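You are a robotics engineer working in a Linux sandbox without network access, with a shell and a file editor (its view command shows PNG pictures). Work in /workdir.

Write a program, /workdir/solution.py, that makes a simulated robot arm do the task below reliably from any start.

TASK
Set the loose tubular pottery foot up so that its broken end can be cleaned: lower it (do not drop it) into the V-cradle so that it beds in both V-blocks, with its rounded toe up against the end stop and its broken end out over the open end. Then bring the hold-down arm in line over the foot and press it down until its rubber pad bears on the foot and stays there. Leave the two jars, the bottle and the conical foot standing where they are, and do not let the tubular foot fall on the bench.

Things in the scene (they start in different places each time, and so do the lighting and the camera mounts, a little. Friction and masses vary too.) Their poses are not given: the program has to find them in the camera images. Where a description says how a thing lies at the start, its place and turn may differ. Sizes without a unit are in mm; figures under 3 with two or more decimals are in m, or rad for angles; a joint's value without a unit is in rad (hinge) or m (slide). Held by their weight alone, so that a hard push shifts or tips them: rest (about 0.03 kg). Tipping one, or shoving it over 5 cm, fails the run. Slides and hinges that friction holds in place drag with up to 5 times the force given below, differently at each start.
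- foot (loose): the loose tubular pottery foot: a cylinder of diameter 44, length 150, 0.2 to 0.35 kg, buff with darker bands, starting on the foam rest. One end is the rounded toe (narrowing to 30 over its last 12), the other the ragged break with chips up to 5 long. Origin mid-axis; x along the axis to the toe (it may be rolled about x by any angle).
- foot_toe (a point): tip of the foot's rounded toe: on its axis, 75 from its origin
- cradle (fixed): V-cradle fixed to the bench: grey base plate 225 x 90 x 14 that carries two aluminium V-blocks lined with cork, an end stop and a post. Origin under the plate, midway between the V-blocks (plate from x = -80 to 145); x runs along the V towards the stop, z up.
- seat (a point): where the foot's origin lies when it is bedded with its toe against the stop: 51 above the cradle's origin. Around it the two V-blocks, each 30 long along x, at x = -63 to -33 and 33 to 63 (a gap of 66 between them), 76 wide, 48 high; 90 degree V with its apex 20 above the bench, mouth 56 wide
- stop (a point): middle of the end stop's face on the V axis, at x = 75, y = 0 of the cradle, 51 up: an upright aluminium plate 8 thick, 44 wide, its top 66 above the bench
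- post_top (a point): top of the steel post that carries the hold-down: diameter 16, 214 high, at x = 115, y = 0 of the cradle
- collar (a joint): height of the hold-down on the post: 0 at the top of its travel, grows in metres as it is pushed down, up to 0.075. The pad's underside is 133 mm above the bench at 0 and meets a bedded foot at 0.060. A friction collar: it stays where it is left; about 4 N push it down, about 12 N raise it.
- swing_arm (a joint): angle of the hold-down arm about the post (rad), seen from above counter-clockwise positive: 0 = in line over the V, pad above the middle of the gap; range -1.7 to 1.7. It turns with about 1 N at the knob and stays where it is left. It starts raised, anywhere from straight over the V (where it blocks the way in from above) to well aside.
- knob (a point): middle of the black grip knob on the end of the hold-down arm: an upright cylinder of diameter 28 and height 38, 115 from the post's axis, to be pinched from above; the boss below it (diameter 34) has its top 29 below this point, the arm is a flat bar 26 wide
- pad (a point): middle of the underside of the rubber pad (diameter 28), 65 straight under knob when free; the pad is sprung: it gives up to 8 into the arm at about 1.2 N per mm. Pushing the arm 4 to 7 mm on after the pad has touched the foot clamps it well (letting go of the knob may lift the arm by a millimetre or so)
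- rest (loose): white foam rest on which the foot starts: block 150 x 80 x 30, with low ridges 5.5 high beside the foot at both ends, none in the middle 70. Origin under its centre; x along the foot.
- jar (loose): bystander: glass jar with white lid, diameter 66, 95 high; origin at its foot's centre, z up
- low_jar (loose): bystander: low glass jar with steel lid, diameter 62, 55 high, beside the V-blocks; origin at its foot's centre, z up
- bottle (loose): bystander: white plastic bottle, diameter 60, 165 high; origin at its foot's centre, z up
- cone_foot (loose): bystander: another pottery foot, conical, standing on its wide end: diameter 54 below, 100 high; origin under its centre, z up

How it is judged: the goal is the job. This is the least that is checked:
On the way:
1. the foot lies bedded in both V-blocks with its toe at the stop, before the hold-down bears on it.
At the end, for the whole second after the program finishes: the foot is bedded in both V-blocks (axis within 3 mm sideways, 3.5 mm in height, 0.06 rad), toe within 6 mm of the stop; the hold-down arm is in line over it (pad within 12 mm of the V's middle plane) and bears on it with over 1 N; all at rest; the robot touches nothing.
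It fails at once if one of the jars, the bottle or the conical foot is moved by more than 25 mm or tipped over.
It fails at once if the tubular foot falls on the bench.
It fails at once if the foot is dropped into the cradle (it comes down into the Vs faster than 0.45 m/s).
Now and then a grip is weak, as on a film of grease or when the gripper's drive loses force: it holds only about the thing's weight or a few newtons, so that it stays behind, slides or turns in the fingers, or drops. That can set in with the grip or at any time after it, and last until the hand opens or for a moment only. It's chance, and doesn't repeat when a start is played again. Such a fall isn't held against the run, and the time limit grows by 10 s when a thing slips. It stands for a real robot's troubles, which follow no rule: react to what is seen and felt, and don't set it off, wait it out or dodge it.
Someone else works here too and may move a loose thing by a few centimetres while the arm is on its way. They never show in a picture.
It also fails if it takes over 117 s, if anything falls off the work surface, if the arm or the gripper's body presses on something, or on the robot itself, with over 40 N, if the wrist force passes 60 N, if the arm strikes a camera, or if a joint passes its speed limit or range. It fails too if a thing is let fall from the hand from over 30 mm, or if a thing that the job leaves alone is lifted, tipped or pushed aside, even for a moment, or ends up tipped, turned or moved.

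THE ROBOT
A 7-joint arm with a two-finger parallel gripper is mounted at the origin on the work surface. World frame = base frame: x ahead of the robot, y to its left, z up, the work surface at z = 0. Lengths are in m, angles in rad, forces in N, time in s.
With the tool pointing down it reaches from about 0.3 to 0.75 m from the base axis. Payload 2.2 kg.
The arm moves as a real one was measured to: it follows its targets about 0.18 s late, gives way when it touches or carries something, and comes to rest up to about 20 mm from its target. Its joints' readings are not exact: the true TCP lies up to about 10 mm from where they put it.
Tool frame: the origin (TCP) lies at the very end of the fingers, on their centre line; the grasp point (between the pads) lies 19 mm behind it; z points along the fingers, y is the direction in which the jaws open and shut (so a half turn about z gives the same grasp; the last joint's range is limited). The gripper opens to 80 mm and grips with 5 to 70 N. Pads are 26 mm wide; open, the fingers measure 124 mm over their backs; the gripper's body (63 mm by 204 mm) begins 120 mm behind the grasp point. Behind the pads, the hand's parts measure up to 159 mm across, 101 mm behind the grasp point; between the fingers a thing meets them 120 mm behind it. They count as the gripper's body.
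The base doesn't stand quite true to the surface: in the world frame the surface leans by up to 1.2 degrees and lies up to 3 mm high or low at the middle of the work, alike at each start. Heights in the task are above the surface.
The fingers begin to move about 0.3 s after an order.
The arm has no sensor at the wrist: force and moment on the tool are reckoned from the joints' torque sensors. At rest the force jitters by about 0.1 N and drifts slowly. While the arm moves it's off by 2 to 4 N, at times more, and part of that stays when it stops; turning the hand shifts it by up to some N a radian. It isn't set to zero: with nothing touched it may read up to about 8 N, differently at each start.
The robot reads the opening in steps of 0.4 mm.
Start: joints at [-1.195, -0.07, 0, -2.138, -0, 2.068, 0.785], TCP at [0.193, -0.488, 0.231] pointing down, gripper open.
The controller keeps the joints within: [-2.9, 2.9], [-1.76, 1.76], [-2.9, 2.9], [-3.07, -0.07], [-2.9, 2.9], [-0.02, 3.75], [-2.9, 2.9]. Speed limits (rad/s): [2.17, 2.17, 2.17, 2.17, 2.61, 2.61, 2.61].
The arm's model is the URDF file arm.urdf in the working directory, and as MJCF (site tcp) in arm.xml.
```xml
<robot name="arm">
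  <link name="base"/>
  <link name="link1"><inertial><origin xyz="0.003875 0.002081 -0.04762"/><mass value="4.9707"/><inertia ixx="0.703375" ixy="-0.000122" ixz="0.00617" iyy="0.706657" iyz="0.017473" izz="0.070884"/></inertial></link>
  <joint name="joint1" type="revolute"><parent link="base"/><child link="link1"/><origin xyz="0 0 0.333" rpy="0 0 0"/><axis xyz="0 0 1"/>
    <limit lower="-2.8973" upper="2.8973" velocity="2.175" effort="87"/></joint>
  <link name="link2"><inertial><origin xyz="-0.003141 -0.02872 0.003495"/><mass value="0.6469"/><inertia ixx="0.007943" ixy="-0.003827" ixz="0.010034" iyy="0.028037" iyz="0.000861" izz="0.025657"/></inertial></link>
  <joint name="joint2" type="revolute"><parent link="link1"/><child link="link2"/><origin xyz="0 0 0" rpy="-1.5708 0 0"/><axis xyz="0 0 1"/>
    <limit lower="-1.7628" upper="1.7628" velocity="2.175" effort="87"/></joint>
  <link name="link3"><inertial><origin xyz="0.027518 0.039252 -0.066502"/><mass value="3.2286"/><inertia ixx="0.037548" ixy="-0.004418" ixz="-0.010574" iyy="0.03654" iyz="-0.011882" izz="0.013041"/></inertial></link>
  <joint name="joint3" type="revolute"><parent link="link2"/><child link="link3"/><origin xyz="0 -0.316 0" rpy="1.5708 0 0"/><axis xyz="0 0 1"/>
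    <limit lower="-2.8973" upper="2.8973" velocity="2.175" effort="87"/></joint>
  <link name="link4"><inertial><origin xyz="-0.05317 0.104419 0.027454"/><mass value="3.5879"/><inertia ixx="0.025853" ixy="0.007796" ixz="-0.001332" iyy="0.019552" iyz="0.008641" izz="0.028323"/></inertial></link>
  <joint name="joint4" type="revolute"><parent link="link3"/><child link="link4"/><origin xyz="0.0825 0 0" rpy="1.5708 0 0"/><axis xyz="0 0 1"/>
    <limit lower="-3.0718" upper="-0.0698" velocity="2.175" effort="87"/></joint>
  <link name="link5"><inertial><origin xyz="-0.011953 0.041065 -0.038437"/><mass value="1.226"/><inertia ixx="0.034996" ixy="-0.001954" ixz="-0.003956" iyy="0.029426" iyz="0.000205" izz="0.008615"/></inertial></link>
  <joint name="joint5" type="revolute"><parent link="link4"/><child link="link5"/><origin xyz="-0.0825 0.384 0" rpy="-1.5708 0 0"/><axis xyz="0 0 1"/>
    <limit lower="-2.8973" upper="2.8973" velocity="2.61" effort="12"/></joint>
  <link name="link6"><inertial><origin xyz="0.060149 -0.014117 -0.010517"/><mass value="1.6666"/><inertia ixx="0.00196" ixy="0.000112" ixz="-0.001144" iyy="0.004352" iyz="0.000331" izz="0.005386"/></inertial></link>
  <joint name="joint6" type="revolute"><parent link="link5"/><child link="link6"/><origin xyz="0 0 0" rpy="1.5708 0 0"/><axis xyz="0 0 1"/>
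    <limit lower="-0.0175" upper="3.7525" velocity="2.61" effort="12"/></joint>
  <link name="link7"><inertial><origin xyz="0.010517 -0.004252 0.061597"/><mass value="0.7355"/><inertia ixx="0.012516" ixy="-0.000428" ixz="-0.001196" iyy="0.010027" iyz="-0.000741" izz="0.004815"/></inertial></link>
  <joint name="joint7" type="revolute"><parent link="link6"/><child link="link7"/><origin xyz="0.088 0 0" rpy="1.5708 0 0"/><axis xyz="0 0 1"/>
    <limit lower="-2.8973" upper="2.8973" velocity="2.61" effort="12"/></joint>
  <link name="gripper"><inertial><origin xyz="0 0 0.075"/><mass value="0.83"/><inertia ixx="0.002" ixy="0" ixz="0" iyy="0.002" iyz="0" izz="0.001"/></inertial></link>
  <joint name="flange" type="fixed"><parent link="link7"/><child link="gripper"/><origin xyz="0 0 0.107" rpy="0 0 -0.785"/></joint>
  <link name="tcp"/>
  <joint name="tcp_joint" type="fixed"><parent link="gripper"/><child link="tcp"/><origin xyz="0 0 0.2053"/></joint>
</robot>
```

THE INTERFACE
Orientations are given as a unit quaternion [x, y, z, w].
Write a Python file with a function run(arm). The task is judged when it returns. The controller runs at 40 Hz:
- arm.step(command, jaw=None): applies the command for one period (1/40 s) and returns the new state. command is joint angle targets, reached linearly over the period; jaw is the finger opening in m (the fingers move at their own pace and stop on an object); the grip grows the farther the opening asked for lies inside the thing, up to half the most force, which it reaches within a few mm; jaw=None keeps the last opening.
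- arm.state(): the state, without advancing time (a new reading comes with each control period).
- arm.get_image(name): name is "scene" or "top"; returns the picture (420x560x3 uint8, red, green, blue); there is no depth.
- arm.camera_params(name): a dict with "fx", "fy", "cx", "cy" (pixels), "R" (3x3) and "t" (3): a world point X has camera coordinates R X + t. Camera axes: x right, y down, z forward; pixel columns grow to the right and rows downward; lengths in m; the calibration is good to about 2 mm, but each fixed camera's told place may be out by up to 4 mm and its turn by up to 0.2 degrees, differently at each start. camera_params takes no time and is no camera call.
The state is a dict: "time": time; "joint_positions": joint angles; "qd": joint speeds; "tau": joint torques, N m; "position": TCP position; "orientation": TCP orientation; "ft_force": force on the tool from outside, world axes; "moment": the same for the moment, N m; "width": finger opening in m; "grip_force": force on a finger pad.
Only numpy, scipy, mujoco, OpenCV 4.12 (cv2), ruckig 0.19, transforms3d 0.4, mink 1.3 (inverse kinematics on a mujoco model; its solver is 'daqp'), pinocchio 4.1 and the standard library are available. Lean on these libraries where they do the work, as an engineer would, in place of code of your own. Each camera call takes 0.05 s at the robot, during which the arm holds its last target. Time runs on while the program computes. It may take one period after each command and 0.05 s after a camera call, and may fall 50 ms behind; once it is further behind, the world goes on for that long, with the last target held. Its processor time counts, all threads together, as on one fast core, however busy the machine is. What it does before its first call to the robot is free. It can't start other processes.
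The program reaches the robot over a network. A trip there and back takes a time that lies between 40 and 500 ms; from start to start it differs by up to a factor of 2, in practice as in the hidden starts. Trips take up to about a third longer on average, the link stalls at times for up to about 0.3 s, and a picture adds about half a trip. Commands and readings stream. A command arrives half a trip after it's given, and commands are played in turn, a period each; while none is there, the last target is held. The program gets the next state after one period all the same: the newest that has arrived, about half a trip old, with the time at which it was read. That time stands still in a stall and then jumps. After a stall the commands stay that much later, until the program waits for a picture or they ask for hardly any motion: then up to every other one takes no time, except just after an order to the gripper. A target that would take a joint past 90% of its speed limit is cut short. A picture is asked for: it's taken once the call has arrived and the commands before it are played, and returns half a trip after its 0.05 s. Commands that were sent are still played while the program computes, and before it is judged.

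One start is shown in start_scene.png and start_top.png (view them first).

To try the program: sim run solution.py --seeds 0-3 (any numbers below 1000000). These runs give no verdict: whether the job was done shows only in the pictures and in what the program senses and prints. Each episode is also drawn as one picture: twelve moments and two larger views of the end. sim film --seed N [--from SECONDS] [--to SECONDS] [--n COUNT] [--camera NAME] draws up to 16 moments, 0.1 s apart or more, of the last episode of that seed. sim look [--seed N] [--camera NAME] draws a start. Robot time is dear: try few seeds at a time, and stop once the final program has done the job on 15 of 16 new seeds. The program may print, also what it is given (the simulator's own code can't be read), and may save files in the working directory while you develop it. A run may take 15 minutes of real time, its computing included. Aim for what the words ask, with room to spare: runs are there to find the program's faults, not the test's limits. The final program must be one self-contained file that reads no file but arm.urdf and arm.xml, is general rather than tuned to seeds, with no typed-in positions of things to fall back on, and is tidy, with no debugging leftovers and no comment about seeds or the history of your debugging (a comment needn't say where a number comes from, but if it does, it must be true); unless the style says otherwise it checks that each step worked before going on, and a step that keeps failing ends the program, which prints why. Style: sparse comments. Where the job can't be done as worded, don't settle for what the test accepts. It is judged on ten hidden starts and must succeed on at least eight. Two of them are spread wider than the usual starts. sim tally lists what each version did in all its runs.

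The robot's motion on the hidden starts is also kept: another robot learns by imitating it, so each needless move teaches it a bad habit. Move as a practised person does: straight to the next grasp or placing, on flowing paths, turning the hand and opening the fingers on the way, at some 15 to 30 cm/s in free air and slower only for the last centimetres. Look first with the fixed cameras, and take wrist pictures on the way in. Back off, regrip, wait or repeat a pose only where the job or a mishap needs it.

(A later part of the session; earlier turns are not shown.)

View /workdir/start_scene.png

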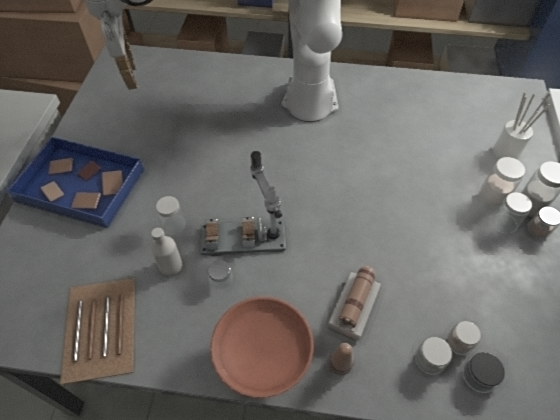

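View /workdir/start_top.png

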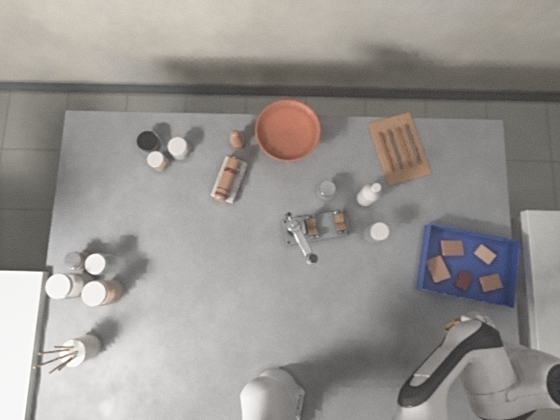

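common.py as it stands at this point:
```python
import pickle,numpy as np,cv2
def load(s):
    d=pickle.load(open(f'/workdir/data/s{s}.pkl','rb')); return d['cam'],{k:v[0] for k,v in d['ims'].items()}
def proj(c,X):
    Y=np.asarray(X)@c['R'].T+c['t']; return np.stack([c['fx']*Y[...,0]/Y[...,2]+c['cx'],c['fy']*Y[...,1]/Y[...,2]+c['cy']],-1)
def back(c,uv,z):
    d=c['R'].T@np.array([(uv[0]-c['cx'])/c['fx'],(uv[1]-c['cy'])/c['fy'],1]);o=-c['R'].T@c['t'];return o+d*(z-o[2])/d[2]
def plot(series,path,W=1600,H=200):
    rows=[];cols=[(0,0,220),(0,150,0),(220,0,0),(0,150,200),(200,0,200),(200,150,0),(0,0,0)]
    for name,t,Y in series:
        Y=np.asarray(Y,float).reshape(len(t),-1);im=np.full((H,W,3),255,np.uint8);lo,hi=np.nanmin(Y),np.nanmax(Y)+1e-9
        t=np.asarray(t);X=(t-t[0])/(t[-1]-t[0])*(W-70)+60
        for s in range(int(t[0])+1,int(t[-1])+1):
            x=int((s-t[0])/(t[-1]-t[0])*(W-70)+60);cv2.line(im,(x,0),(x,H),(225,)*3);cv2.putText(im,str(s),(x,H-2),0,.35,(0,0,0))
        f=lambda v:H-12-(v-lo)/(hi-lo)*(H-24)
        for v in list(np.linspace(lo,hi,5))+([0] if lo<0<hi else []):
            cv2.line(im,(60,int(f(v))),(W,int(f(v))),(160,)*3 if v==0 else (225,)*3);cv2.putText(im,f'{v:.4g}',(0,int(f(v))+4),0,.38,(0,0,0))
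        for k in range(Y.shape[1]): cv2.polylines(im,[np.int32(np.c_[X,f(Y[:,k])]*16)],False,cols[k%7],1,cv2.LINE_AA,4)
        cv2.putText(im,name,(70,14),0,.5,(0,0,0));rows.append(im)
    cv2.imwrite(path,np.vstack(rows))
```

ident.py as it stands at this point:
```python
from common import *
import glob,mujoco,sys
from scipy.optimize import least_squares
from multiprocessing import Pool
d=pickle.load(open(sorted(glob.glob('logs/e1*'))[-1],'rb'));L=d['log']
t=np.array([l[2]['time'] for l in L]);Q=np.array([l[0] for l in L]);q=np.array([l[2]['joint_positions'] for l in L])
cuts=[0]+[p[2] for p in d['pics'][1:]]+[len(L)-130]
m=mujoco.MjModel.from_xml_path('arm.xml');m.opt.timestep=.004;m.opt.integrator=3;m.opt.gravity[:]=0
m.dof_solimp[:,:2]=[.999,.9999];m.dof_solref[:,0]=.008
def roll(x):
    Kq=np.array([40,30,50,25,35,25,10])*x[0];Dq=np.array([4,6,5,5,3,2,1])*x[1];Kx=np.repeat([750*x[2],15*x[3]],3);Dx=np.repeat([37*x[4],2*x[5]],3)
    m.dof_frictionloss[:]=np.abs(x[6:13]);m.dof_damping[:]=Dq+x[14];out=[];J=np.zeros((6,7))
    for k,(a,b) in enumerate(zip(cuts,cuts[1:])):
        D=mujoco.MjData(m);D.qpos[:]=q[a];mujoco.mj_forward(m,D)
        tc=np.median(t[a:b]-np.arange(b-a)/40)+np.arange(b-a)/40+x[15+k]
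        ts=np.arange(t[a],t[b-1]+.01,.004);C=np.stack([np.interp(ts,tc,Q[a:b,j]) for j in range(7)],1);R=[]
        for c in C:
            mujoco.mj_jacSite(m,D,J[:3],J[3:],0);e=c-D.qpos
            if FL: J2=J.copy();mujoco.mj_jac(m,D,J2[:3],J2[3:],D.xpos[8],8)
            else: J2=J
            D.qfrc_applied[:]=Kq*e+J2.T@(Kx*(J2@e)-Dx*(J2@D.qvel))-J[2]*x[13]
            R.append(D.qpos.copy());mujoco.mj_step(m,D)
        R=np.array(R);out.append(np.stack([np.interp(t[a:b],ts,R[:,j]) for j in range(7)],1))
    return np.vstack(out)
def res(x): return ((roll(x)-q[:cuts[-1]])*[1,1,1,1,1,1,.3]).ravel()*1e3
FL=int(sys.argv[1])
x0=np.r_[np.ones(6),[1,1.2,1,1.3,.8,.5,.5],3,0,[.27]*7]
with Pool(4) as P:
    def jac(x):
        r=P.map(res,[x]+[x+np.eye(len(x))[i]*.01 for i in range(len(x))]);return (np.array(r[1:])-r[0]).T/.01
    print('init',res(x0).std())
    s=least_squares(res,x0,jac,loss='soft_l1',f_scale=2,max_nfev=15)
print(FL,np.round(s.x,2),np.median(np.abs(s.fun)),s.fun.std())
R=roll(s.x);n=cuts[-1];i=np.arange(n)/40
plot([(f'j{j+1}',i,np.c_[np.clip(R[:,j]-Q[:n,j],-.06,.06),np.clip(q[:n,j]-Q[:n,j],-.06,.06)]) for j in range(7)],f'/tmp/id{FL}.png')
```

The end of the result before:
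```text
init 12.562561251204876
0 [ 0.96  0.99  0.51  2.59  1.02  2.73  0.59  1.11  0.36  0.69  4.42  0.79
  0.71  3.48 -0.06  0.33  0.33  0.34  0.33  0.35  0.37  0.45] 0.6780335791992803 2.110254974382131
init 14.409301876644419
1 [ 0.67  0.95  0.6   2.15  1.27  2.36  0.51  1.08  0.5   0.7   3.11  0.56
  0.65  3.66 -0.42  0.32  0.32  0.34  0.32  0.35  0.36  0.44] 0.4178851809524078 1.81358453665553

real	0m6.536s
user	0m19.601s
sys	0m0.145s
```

```bash
cd /workdir; sed -i 's/mujoco.mj_jac(m,D,J2\[:3\],J2\[3:\],D.xpos\[8\],8)/mujoco.mj_jac(m,D,J2[:3],J2[3:],D.xpos[8]+x[22]*(D.site_xpos[0]-D.xpos[8]),8)/; s/\[.27\]\*7\]/[.32]*7,.3,np.ones(14)]/; s/\*x\[0\];/*x[23:30];/; s/\*x\[1\];/*x[30:37];/; s/def res(x): return (\(.*\)).ravel()\*1e3/def res(x): return np.r_[(\1).ravel()*1e3,(x[23:]-1)*10,x[[0,1]]-1,x[14]*10]/; s/max_nfev=15/max_nfev=30/' ident.py; OMP_NUM_THREADS=1 python ident.py 1
```

View /tmp/id1.png

```text
init 8.151584276750624
1 [ 1.    1.    0.6   2.28  1.17  2.33  0.59  1.22  0.47  0.81  5.06  0.59
  0.72  3.68 -0.09  0.33  0.33  0.34  0.32  0.35  0.37  0.44  0.04  0.92
  0.82  1.14  0.97  1.    0.63  0.87  1.08  0.99  2.43  1.16  1.    0.6
  0.9 ] 0.4310609592685921 1.7988506251648193
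```

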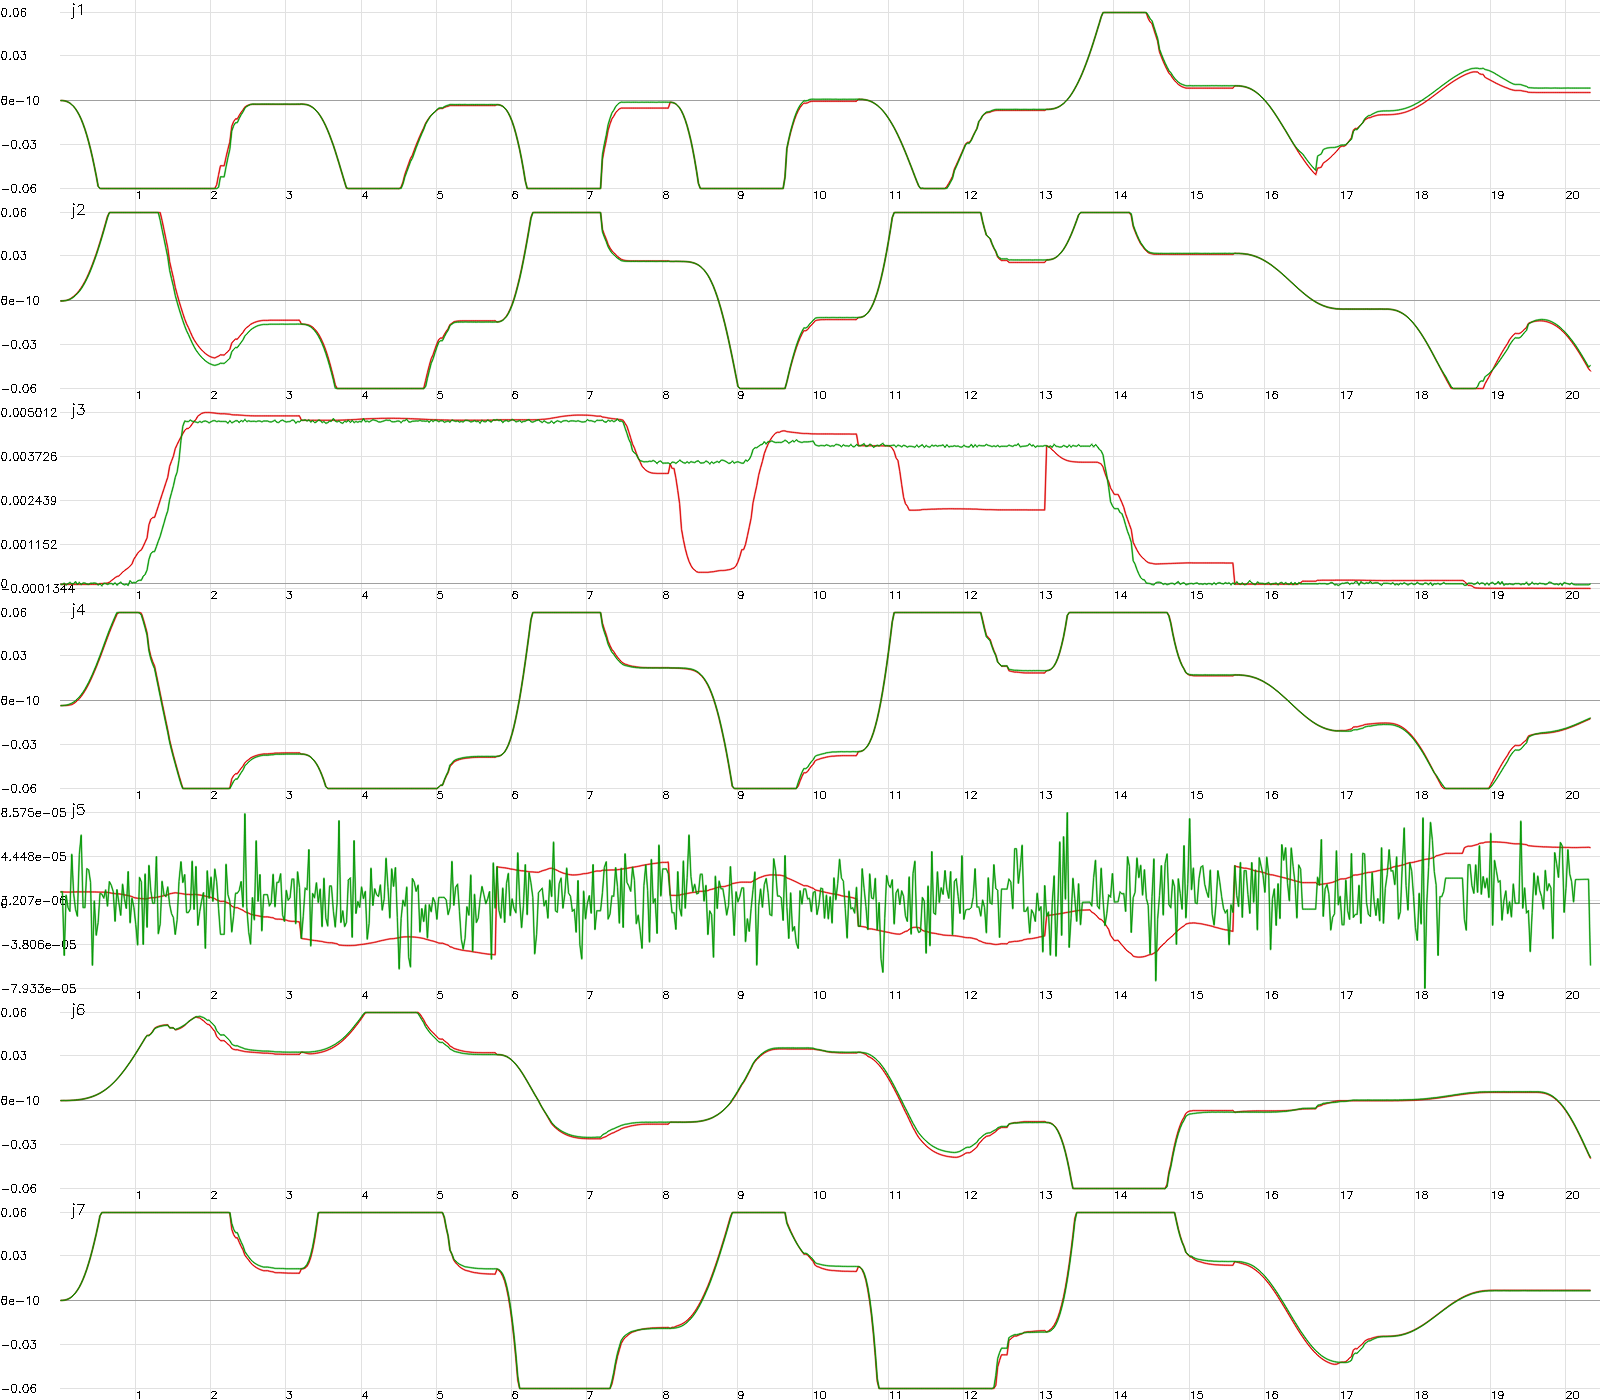

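```bash
cd /workdir; python - <<'E'
from common import *
import glob
def feat(im):
    f=im.astype(np.float32);l=np.log(f+8);l-=np.median(l[150:330:3,130:430:3].reshape(-1,3),0)
    return l[...,0]-l[...,2],l[...,0]-l[...,1],l.mean(2)
d=pickle.load(open(sorted(glob.glob('logs/e1*'))[-1],'rb'))
rows=[]
for im,p in[(load(1)[1]['top'],(315,200)),(load(1)[1]['scene'],(220,255)),(load(9)[1]['scene'],(165,270)),(d['pics'][3][0]['scene'],(285,210))]:
    a,b,l=feat(im);w=110
    cr=lambda x:cv2.resize(cv2.getRectSubPix(x,(w+1,w*3//4+1),p),(440,330 ),interpolation=cv2.INTER_NEAREST)
    g=lambda x:np.repeat(np.uint8(np.clip(cr(x),0,255))[...,None],3,2)
    rows.append(np.hstack([cr(im),g(a*300+30),g(b*400+30),g(l*150+128)]))
cv2.imwrite('/tmp/a.png',np.vstack(rows)[...,::-1])
E
```

View /tmp/a.png

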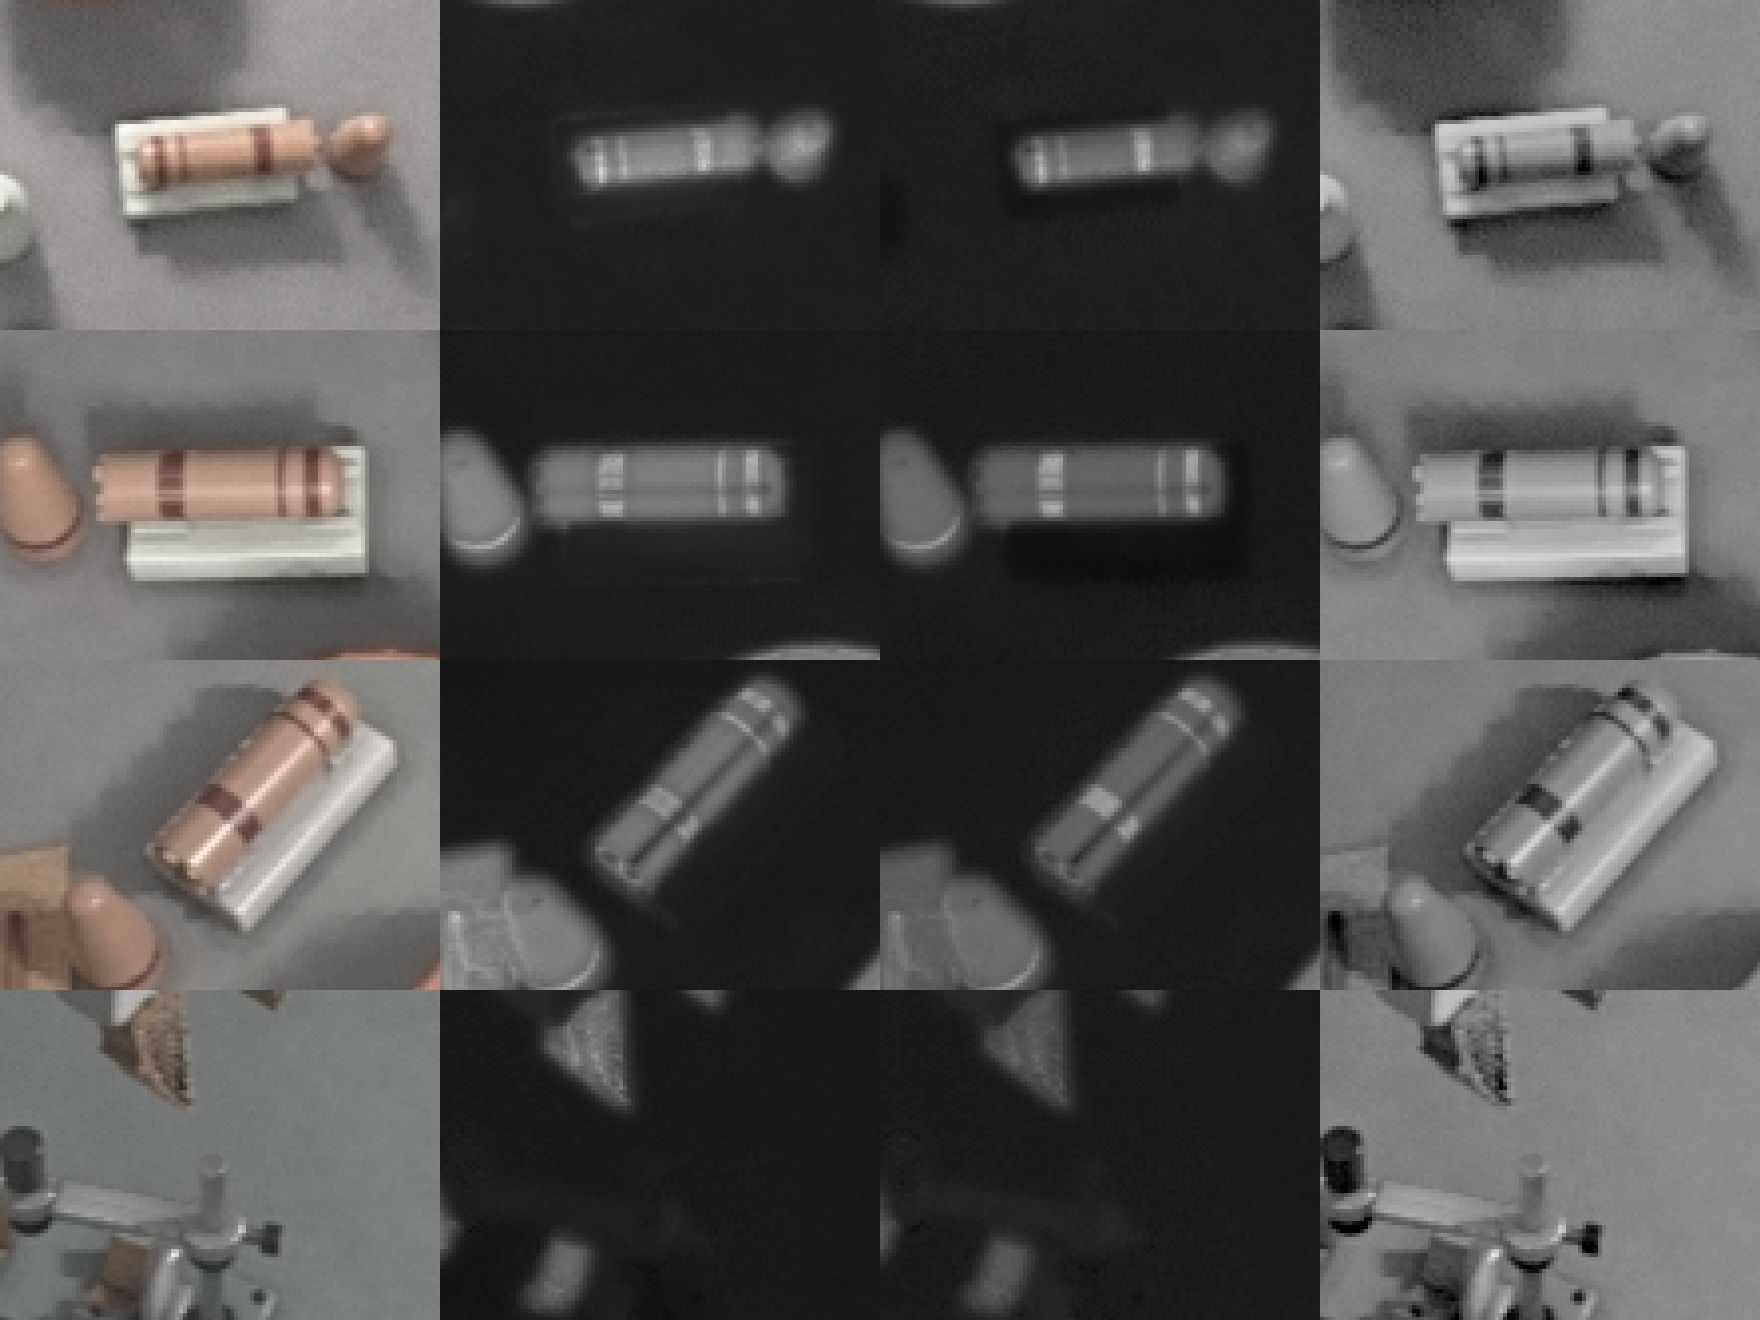

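```bash
cd /workdir; cat > vis.py <<'E'
import cv2
import numpy as np
from scipy.spatial.transform import Rotation

cv2.setNumThreads(1)

# ---------------------------------------------------------------- shapes
# A part is (points of a convex body, warmth of its colour, darkness).

RING = np.c_[np.cos(np.arange(16) * np.pi / 8), np.sin(np.arange(16) * np.pi / 8), np.zeros(16)]
UP = np.array([0.0, 0.0, 1.0])


def rot(yaw, pitch=0.0, roll=0.0):
    return Rotation.from_euler("ZYX", [yaw, pitch, roll]).as_matrix()


def box(xs, ys, zs):
    return np.array([(x, y, z) for x in xs for y in ys for z in zs]) / 1000


def upright(x, y, *levels):
    return np.vstack([RING * r + (x, y, z) for z, r in levels]) / 1000


def lying(*levels):
    return upright(0, 0, *levels)[:, [2, 0, 1]]


def placed(parts, R, p):
    return [(points @ R.T + p, warm, dark) for points, warm, dark in parts]


def cork(xs, side):
    return np.vstack([box(xs, [0], [20]), box(xs, [28 * side], [48])])


BLOCKS = ((-63, -33), (33, 63))
CRADLE = ([(upright(x, y, (14, 4.5), (16, 4.5)), 0, 0.8) for x in (-70, 135) for y in (-35, 35)]
          + [(upright(115, 0, (14, 15), (24, 15)), 0, 0.8)]
          + [(box(xs, (-38, 38), (14, 48)), 0, 0) for xs in BLOCKS]
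          + [(cork(xs, side), 1, 0) for xs in BLOCKS for side in (-1, 1)]
          + [(box((75, 83), (-22, 22), (14, 66)), 0, 0), (upright(115, 0, (24, 8), (150, 8)), 0, 0)])
HOLD_DOWN = [(upright(-115, 0, (133, 14), (141, 14)), 0, 1),
             (upright(0, 0, (138, 14), (146, 14)), 0, 0.8),
             (upright(0, 0, (146, 18), (172, 18)), 0, 0),
             (lying((36, 9), (46, 9)) + 0.158 * UP, 0, 0.8),
             (box((-115, 0), (-13, 13), (151, 165)), 0, 0),
             (upright(-115, 0, (147, 17), (169, 17)), 0, 0),
             (upright(-115, 0, (179, 14), (217, 14)), 0, 0.8)]
POST_TOP = [(upright(115, 0, (172, 8), (214, 8)), 0, 0)]
FOOT = [(lying((a, 22), (b, 22)), 1, dark) for a, b, dark in
        ((-75, -38, 0), (-38, -24, 0.6), (-24, 35, 0), (35, 38, 0.6), (38, 51, 0), (51, 58, 0.6))]
FOOT.append((lying((58, 22), (63, 22), (70, 20), (75, 15)), 1, 0))
POST = np.array([0.115, 0.0, 0.0])


def cradle_parts(p, yaw, swing, collar, lean=(0, 0)):
    R = rot(0, *lean) @ rot(yaw)
    arm = placed(HOLD_DOWN, rot(swing), POST - collar * UP)
    return placed(CRADLE + arm + POST_TOP, R, p)


def foot_parts(view, p, yaw, pitch=0.0):
    R = rot(yaw, pitch)
    return placed(FOOT if (view.eye - p) @ R[:, 0] > 0 else FOOT[::-1], R, p)


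def blur(a, sigma):
    return cv2.GaussianBlur(a, (0, 0), sigma, borderType=cv2.BORDER_REPLICATE)


CHROMA_BLUR, DETAIL = 1.6, 3.0
class View:
    def __init__(self, image, camera):
        self.R, self.t = np.array(camera["R"]), np.array(camera["t"])
        self.f = np.array([camera["fx"], camera["fy"]])
        self.c = np.array([camera["cx"], camera["cy"]])
        self.eye = -self.R.T @ self.t
        rgb = image.astype(np.float32)
        grey = cv2.cvtColor(rgb, cv2.COLOR_RGB2GRAY) + 5
        chroma = (rgb[..., 0] - 0.5 * (rgb[..., 1] + rgb[..., 2])) / blur(grey, CHROMA_BLUR)
        self.warm = (chroma - np.median(chroma[120:340:4, 120:440:4])) / 0.35
        self.dark = -np.log(grey)
        self.detail = self.dark - blur(self.dark, DETAIL)
        self.trust = np.ones_like(grey)

    def project(self, points):
        X = points @ self.R.T + self.t
        return X[..., :2] / X[..., 2:] * self.f + self.c

    def sample(self, layer, points):
        uv = self.project(points).astype(np.float32)
        return cv2.remap(layer, uv.reshape(-1, uv.shape[-2], 2), None, cv2.INTER_LINEAR).reshape(uv.shape[:-1])

    def window(self, parts, margin):
        uv = self.project(np.vstack([part[0] for part in parts]))
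        size = self.warm.shape[::-1]
        lo = np.clip(uv.min(0) - margin, 0, np.subtract(size, 8)).astype(int)
        return lo, np.clip(uv.max(0) + margin, lo + 8, size).astype(int)

    def paint(self, parts, lo, hi, fine=4):
        w, h = hi - lo
        canvas = np.zeros((h * fine, w * fine, 3), np.uint8)
        for points, warm, dark in parts:
            uv = ((self.project(points) - lo + 0.5) * fine - 0.5) * 16
            cv2.fillConvexPoly(canvas, cv2.convexHull(uv.astype(np.int32)), (200 * warm, 200 * dark, 200), shift=4)
        return cv2.resize(canvas, (int(w), int(h)), interpolation=cv2.INTER_AREA).astype(np.float32) / 200

    def predict(self, parts, lo, hi):
        image = self.paint(parts, lo, hi)
        dark = blur(image[..., 1], 0.5)
        return np.dstack([blur(image[..., 0], CHROMA_BLUR), dark - blur(dark, DETAIL)])


def fit(views, scene, x0, steps, focus, blurs=(2, 1, 0, 0), use=(1, 1), spread=None):
    x, steps = np.array(x0, float), np.array(steps, float)
    for sigma in blurs:
        windows = [view.window(focus(view, x), 6 + 2 * sigma) for view in views]
        soften = (lambda a: blur(a, sigma)) if sigma else (lambda a: a)
        rows, errors, scores = [], [], []
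        for view, (lo, hi) in zip(views, windows):
            crop = np.s_[lo[1]:hi[1], lo[0]:hi[0]]
            seen = soften(np.dstack([view.warm[crop], view.detail[crop]]))
            near = view.paint(focus(view, x), lo, hi, 1)[..., 2]
            trust = view.trust[crop] * (blur(near, 2 + sigma) > 0.05)
            model = soften(view.predict(scene(view, x), lo, hi))
            slopes = [soften(view.predict(scene(view, x + d), lo, hi)) - soften(view.predict(scene(view, x - d), lo, hi)) for d in np.diag(steps)]
            for k in np.flatnonzero(use):
                m, s = model[..., k], seen[..., k]
                gain = max((trust * m * s).sum() / ((trust * m * m).sum() + 1e-6), 0.3)
                error = s - gain * m
                weight = use[k] * trust / np.sqrt(1 + (error / 0.2) ** 2)
                rows.append(np.stack([(weight * gain * d[..., k] / 2).ravel() for d in slopes], 1))
                errors.append((weight * error).ravel())
                scores.append((trust * m * s).sum() / np.sqrt((trust * m * m).sum() * (trust * s * s).sum() + 1e-9))
        A, b = np.vstack(rows), np.concatenate(errors)
        stiff = np.zeros(len(x)) if spread is None else (0.3 * steps / spread) ** 2
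        x += steps * np.linalg.solve(A.T @ A + np.diag(stiff + 1e-3), A.T @ b - stiff * (x - x0) / steps)
    return x, np.array(scores)


CELL = 0.004
GRID = np.stack(np.meshgrid(np.arange(0.15, 0.9, CELL), np.arange(-0.62, 0.62, CELL), [0.0], indexing="ij"), -1)[:, :, 0]


def candidates(views, height, inside, around, count):
    warm = sum(view.sample(np.clip(4 * view.warm - 1.6, -1, 1) * view.trust, GRID + height * UP) for view in views)
    u, v = np.meshgrid(*[np.arange(-22, 23) * CELL] * 2, indexing="ij")
    yaws = np.arange(24) * np.pi / 24
    maps = []
    for yaw in yaws:
        x, y = np.abs(u * np.cos(yaw) + v * np.sin(yaw)), np.abs(v * np.cos(yaw) - u * np.sin(yaw))
        a = inside(x, y)
        b = around(x, y) & ~a
        maps.append(cv2.filter2D(warm, -1, (a / a.sum() - b / b.sum()).astype(np.float32)))
    best, turn = np.max(maps, 0), np.argmax(maps, 0)
    found = []
    for _ in range(count):
        cell = np.unravel_index(best.argmax(), best.shape)
        found.append((GRID[cell] + height * UP, yaws[turn[cell]], best[cell]))
        best[np.linalg.norm(GRID - GRID[cell], axis=-1) < 0.04] = -9
    return found
E
cat > t1.py <<'E'
from common import *
from vis import *
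import time
res={}
for s in range(16):
    cam,im=load(s);V=[View(im[c],cam[c]) for c in('top','scene')]
    t0=time.time()
    C=candidates(V,.036,lambda x,y:(abs(x-.048)<.015)&(y<.028),lambda x,y:(x<.08)&(y<.045),3)
    F=candidates(V,.052,lambda x,y:(x<.075)&(y<.021),lambda x,y:(x<.085)&(y<.04),3)
    t1=time.time()
    p,yaw,_=C[0]
    sw=np.linspace(-1.7,1.7,69);kn=(POST+np.c_[-.115*np.cos(sw),-.115*np.sin(sw),0*sw+.2])@rot(yaw).T+p*[1,1,0]
    sc=sum(v.sample(blur(v.dark,2)-blur(v.dark,8),kn) for v in V)
    def sh(v,x): return x[:3]+(v is V[0])*np.array([0,x[6],0])
    sce=lambda v,x:cradle_parts(sh(v,x),*x[3:6],x[7:9])
    x,q=fit(V,sce,[*p[:2],0,yaw,sw[sc.argmax()],0,0,0,0],[.001,.001,.001,.015,.01,.001,.001,.005,.005],sce,(3,2,2,1,1,0,0,0))
    t2=time.time()
    p,yaw,_=F[0];best=[]
    for k in(0,1):
        sf=lambda v,y:foot_parts(v,y[:3]+(v is V[0])*np.array([0,x[6],0]),y[3])
        best.append(fit(V,sf,[*p,yaw+k*np.pi],[.001,.001,.001,.015],sf,(3,2,2,1,1,0,0)))
    y,qf=max(best,key=lambda b:b[1].sum())
    print(s,[round(c[2],2) for c in C],[round(c[2],2) for c in F],np.round(x,4),np.round(q,2),'\n    ',np.round(y,4),np.round(best[0][1],2),np.round(best[1][1],2),round(t1-t0,2),round(t2-t1,2))
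    res[s]=(x,y)
pickle.dump(res,open('/tmp/res.pkl','wb'))
E
OMP_NUM_THREADS=1 python -c "
import numpy as np; np.set_printoptions(suppress=True,linewidth=200,legacy='1.25')
exec(open('t1.py').read())"
```

```text
0 [2.66, 2.65, 2.56] [2.91, 2.19, 1.95] [ 0.4195 -0.5997  0.0012  0.3095 -0.2221 -0.0331  0.0066  0.184  -0.0916] [ 0.29 -0.02  0.35  0.12] 
     [0.6312 0.217  0.0603 2.2099] [0.99 0.61 0.98 0.01] [0.99 0.14 0.98 0.  ] 0.14 0.2
1 [2.33, 2.31, 2.24] [3.07, 2.34, 2.2] [ 0.4395 -0.5592 -0.0326  2.6229  1.1449  0.017   0.0039 -0.076   0.0011] [0.38 0.   0.31 0.01] 
     [ 0.6109 -0.136   0.0495  1.6558] [0.99 0.35 0.99 0.54] [ 0.99 -0.01  0.99 -0.12] 0.13 0.2
2 [2.79, 2.45, 2.45] [2.97, 2.33, 2.15] [ 0.5418 -0.0931  0.007   1.3291 -0.949   0.0029 -0.0036 -0.0235 -0.0023] [0.98 0.52 0.96 0.46] 
     [0.5747 0.2368 0.0602 0.3201] [0.98 0.52 0.98 0.39] [ 0.98  0.01  0.98 -0.03] 0.13 0.2
3 [3.1, 2.41, 2.32] [3.05, 2.63, 2.33] [ 0.4787  0.2605 -0.0062  1.6343 -0.3487  0.0282 -0.0019 -0.0678 -0.0238] [0.97 0.19 0.98 0.3 ] 
     [ 0.4826 -0.134   0.054   0.6193] [0.99 0.64 0.97 0.63] [ 0.99  0.03  0.97 -0.06] 0.13 0.19
4 [2.41, 2.37, 2.36] [3.08, 2.29, 2.27] [ 0.577  -0.1368  0.0027  1.3163 -0.2011  0.0024 -0.0013 -0.0147 -0.0038] [0.98 0.48 0.96 0.46] 
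     [0.5791 0.1327 0.0556 0.6523] [0.99 0.62 0.99 0.48] [ 0.99  0.04  0.99 -0.08] 0.13 0.19
5 [3.15, 2.42, 2.38] [3.09, 2.28, 2.26] [ 0.6153  0.1338  0.0002  1.4391  0.2224 -0.0004  0.001  -0.0196 -0.0079] [0.98 0.4  0.97 0.46] 
     [ 0.5687 -0.2479  0.0563  5.9709] [ 0.99  0.05  0.99 -0.1 ] [0.99 0.57 0.99 0.69] 0.13 0.2
6 [2.42, 2.4, 2.37] [3.14, 2.08, 1.99] [ 0.3819 -0.5829 -0.0227  1.1733  0.2698 -0.0409 -0.0009  0.1158 -0.044 ] [0.38 0.05 0.25 0.04] 
     [0.5365 0.1395 0.0476 1.2113] [0.99 0.52 0.99 0.44] [ 0.99  0.07  0.99 -0.1 ] 0.14 0.2
7 [2.6, 2.53, 2.51] [3.1, 2.44, 2.24] [ 0.3827 -0.5778 -0.016   1.1705  0.2858 -0.0339 -0.002   0.0956 -0.0435] [0.33 0.04 0.25 0.04] 
     [ 0.4969 -0.1022  0.0577  2.5074] [0.99 0.66 0.99 0.55] [ 0.99 -0.01  0.99 -0.05] 0.14 0.2
8 [2.31, 2.31, 2.25] [3.02, 2.15, 2.02] [ 0.6088 -0.197  -0.0012  1.7452 -0.0025  0.0067 -0.001  -0.0178 -0.0185] [0.98 0.44 0.96 0.47] 
     [0.5478 0.0772 0.0467 0.8501] [0.99 0.56 0.99 0.56] [ 0.99  0.03  0.99 -0.11] 0.14 0.19
9 [2.87, 2.53, 2.53] [2.96, 2.23, 2.15] [ 0.4872  0.3189  0.0047  1.7406 -0.5717  0.0021 -0.0024 -0.0127  0.0038] [0.98 0.45 0.94 0.46] 
     [ 0.6606 -0.2429  0.066   2.6313] [0.98 0.62 0.99 0.58] [ 0.98 -0.02  0.99 -0.1 ] 0.13 0.21
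10 [2.65, 2.37, 2.32] [3.15, 2.15, 2.09] [ 0.4959 -0.257  -0.0018  1.3572 -1.0408  0.0157 -0.0032 -0.0229 -0.016 ] [0.99 0.46 0.98 0.42] 
     [0.5846 0.1349 0.0492 2.3949] [0.99 0.6  0.99 0.57] [ 0.99  0.03  0.99 -0.  ] 0.13 0.2
11 [2.49, 2.46, 2.41] [3.11, 2.32, 2.2] [ 0.3781 -0.584  -0.0214  1.183   0.2297 -0.0353  0.0018  0.1155 -0.0416] [0.32 0.04 0.23 0.05] 
     [0.5817 0.1413 0.0497 0.4389] [0.99 0.6  0.99 0.67] [ 0.99  0.01  0.99 -0.07] 0.13 0.19
12 [3.22, 2.36, 2.32] [2.97, 2.47, 2.42] [ 0.4442  0.2785 -0.0083  1.3779  0.4233  0.0038  0.0026 -0.0241 -0.0071] [0.97 0.41 0.98 0.51] 
     [ 0.4866 -0.2396  0.0504  0.2039] [0.99 0.67 0.96 0.6 ] [ 0.99  0.06  0.96 -0.08] 0.13 0.2
13 [2.94, 2.57, 2.53] [3.04, 2.27, 2.15] [ 0.6031  0.1642  0.0029  1.4255 -0.8962  0.0018  0.0011 -0.0313 -0.0025] [0.99 0.48 0.98 0.53] 
     [ 0.5998 -0.1636  0.0621  5.748 ] [ 0.99 -0.01  0.99 -0.1 ] [0.99 0.58 0.99 0.68] 0.13 0.21
14 [2.53, 2.42, 2.37] [3.12, 2.2, 2.05] [ 0.4868  0.2685 -0.0074  1.7854  0.7325 -0.003  -0.0008 -0.0177 -0.0047] [0.92 0.36 0.89 0.47] 
     [ 0.6364 -0.0836  0.0545  2.3839] [0.99 0.54 0.99 0.54] [ 0.99  0.01  0.99 -0.03] 0.14 0.2
15 [2.82, 2.51, 2.44] [3.17, 2.24, 2.17] [ 0.513  -0.2308  0.0013  1.2969 -0.806   0.0171 -0.0001 -0.0187 -0.0063] [0.98 0.46 0.96 0.49] 
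     [0.5211 0.1372 0.049  0.7241] [0.99 0.5  0.99 0.59] [ 0.99  0.07  0.99 -0.09] 0.13 0.2
```

```bash
cd /workdir; cat >> common.py <<'E'
np.set_printoptions(suppress=True,linewidth=220,legacy='1.25')
def overlay(im,view,parts,size=(130,98),k=6,ctr=None,gain=1.2):
    uv=view.project(np.vstack([p[0] for p in parts]));c=np.round((uv.min(0)+uv.max(0))/2) if ctr is None else np.round(ctr)
    w,h=size[0]|1,size[1]|1
    cr=cv2.resize(cv2.getRectSubPix(im,(w,h),tuple(map(float,c))),None,fx=k,fy=k,interpolation=cv2.INTER_CUBIC);cr=np.uint8(np.clip(cr*gain,0,255))
    for P,wa,da in parts:
        u=(view.project(P)-c+[w/2,h/2])*k-.5
        cv2.polylines(cr,[cv2.convexHull(np.int32(u*16))],True,(255,0,0) if da else (0,255,0) if wa else (0,160,255),1,cv2.LINE_AA,4)
    return cr[...,::-1]
E
python - <<'E'
from common import *
from vis import *
res=pickle.load(open('/tmp/res.pkl','rb'));rows=[]
for s in (3,9,10):
    cam,im=load(s);x,y=res[s];r=[]
    for c in('top','scene'):
        v=View(im[c],cam[c]);r.append(overlay(im[c],v,cradle_parts(x[:3]+(c=='top')*np.array([0,x[6],0]),*x[3:6],x[7:9]),k=7,size=(124,100)))
    rows.append(np.hstack(r))
cv2.imwrite('/tmp/a.png',np.vstack(rows))
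E
```

View /tmp/a.png

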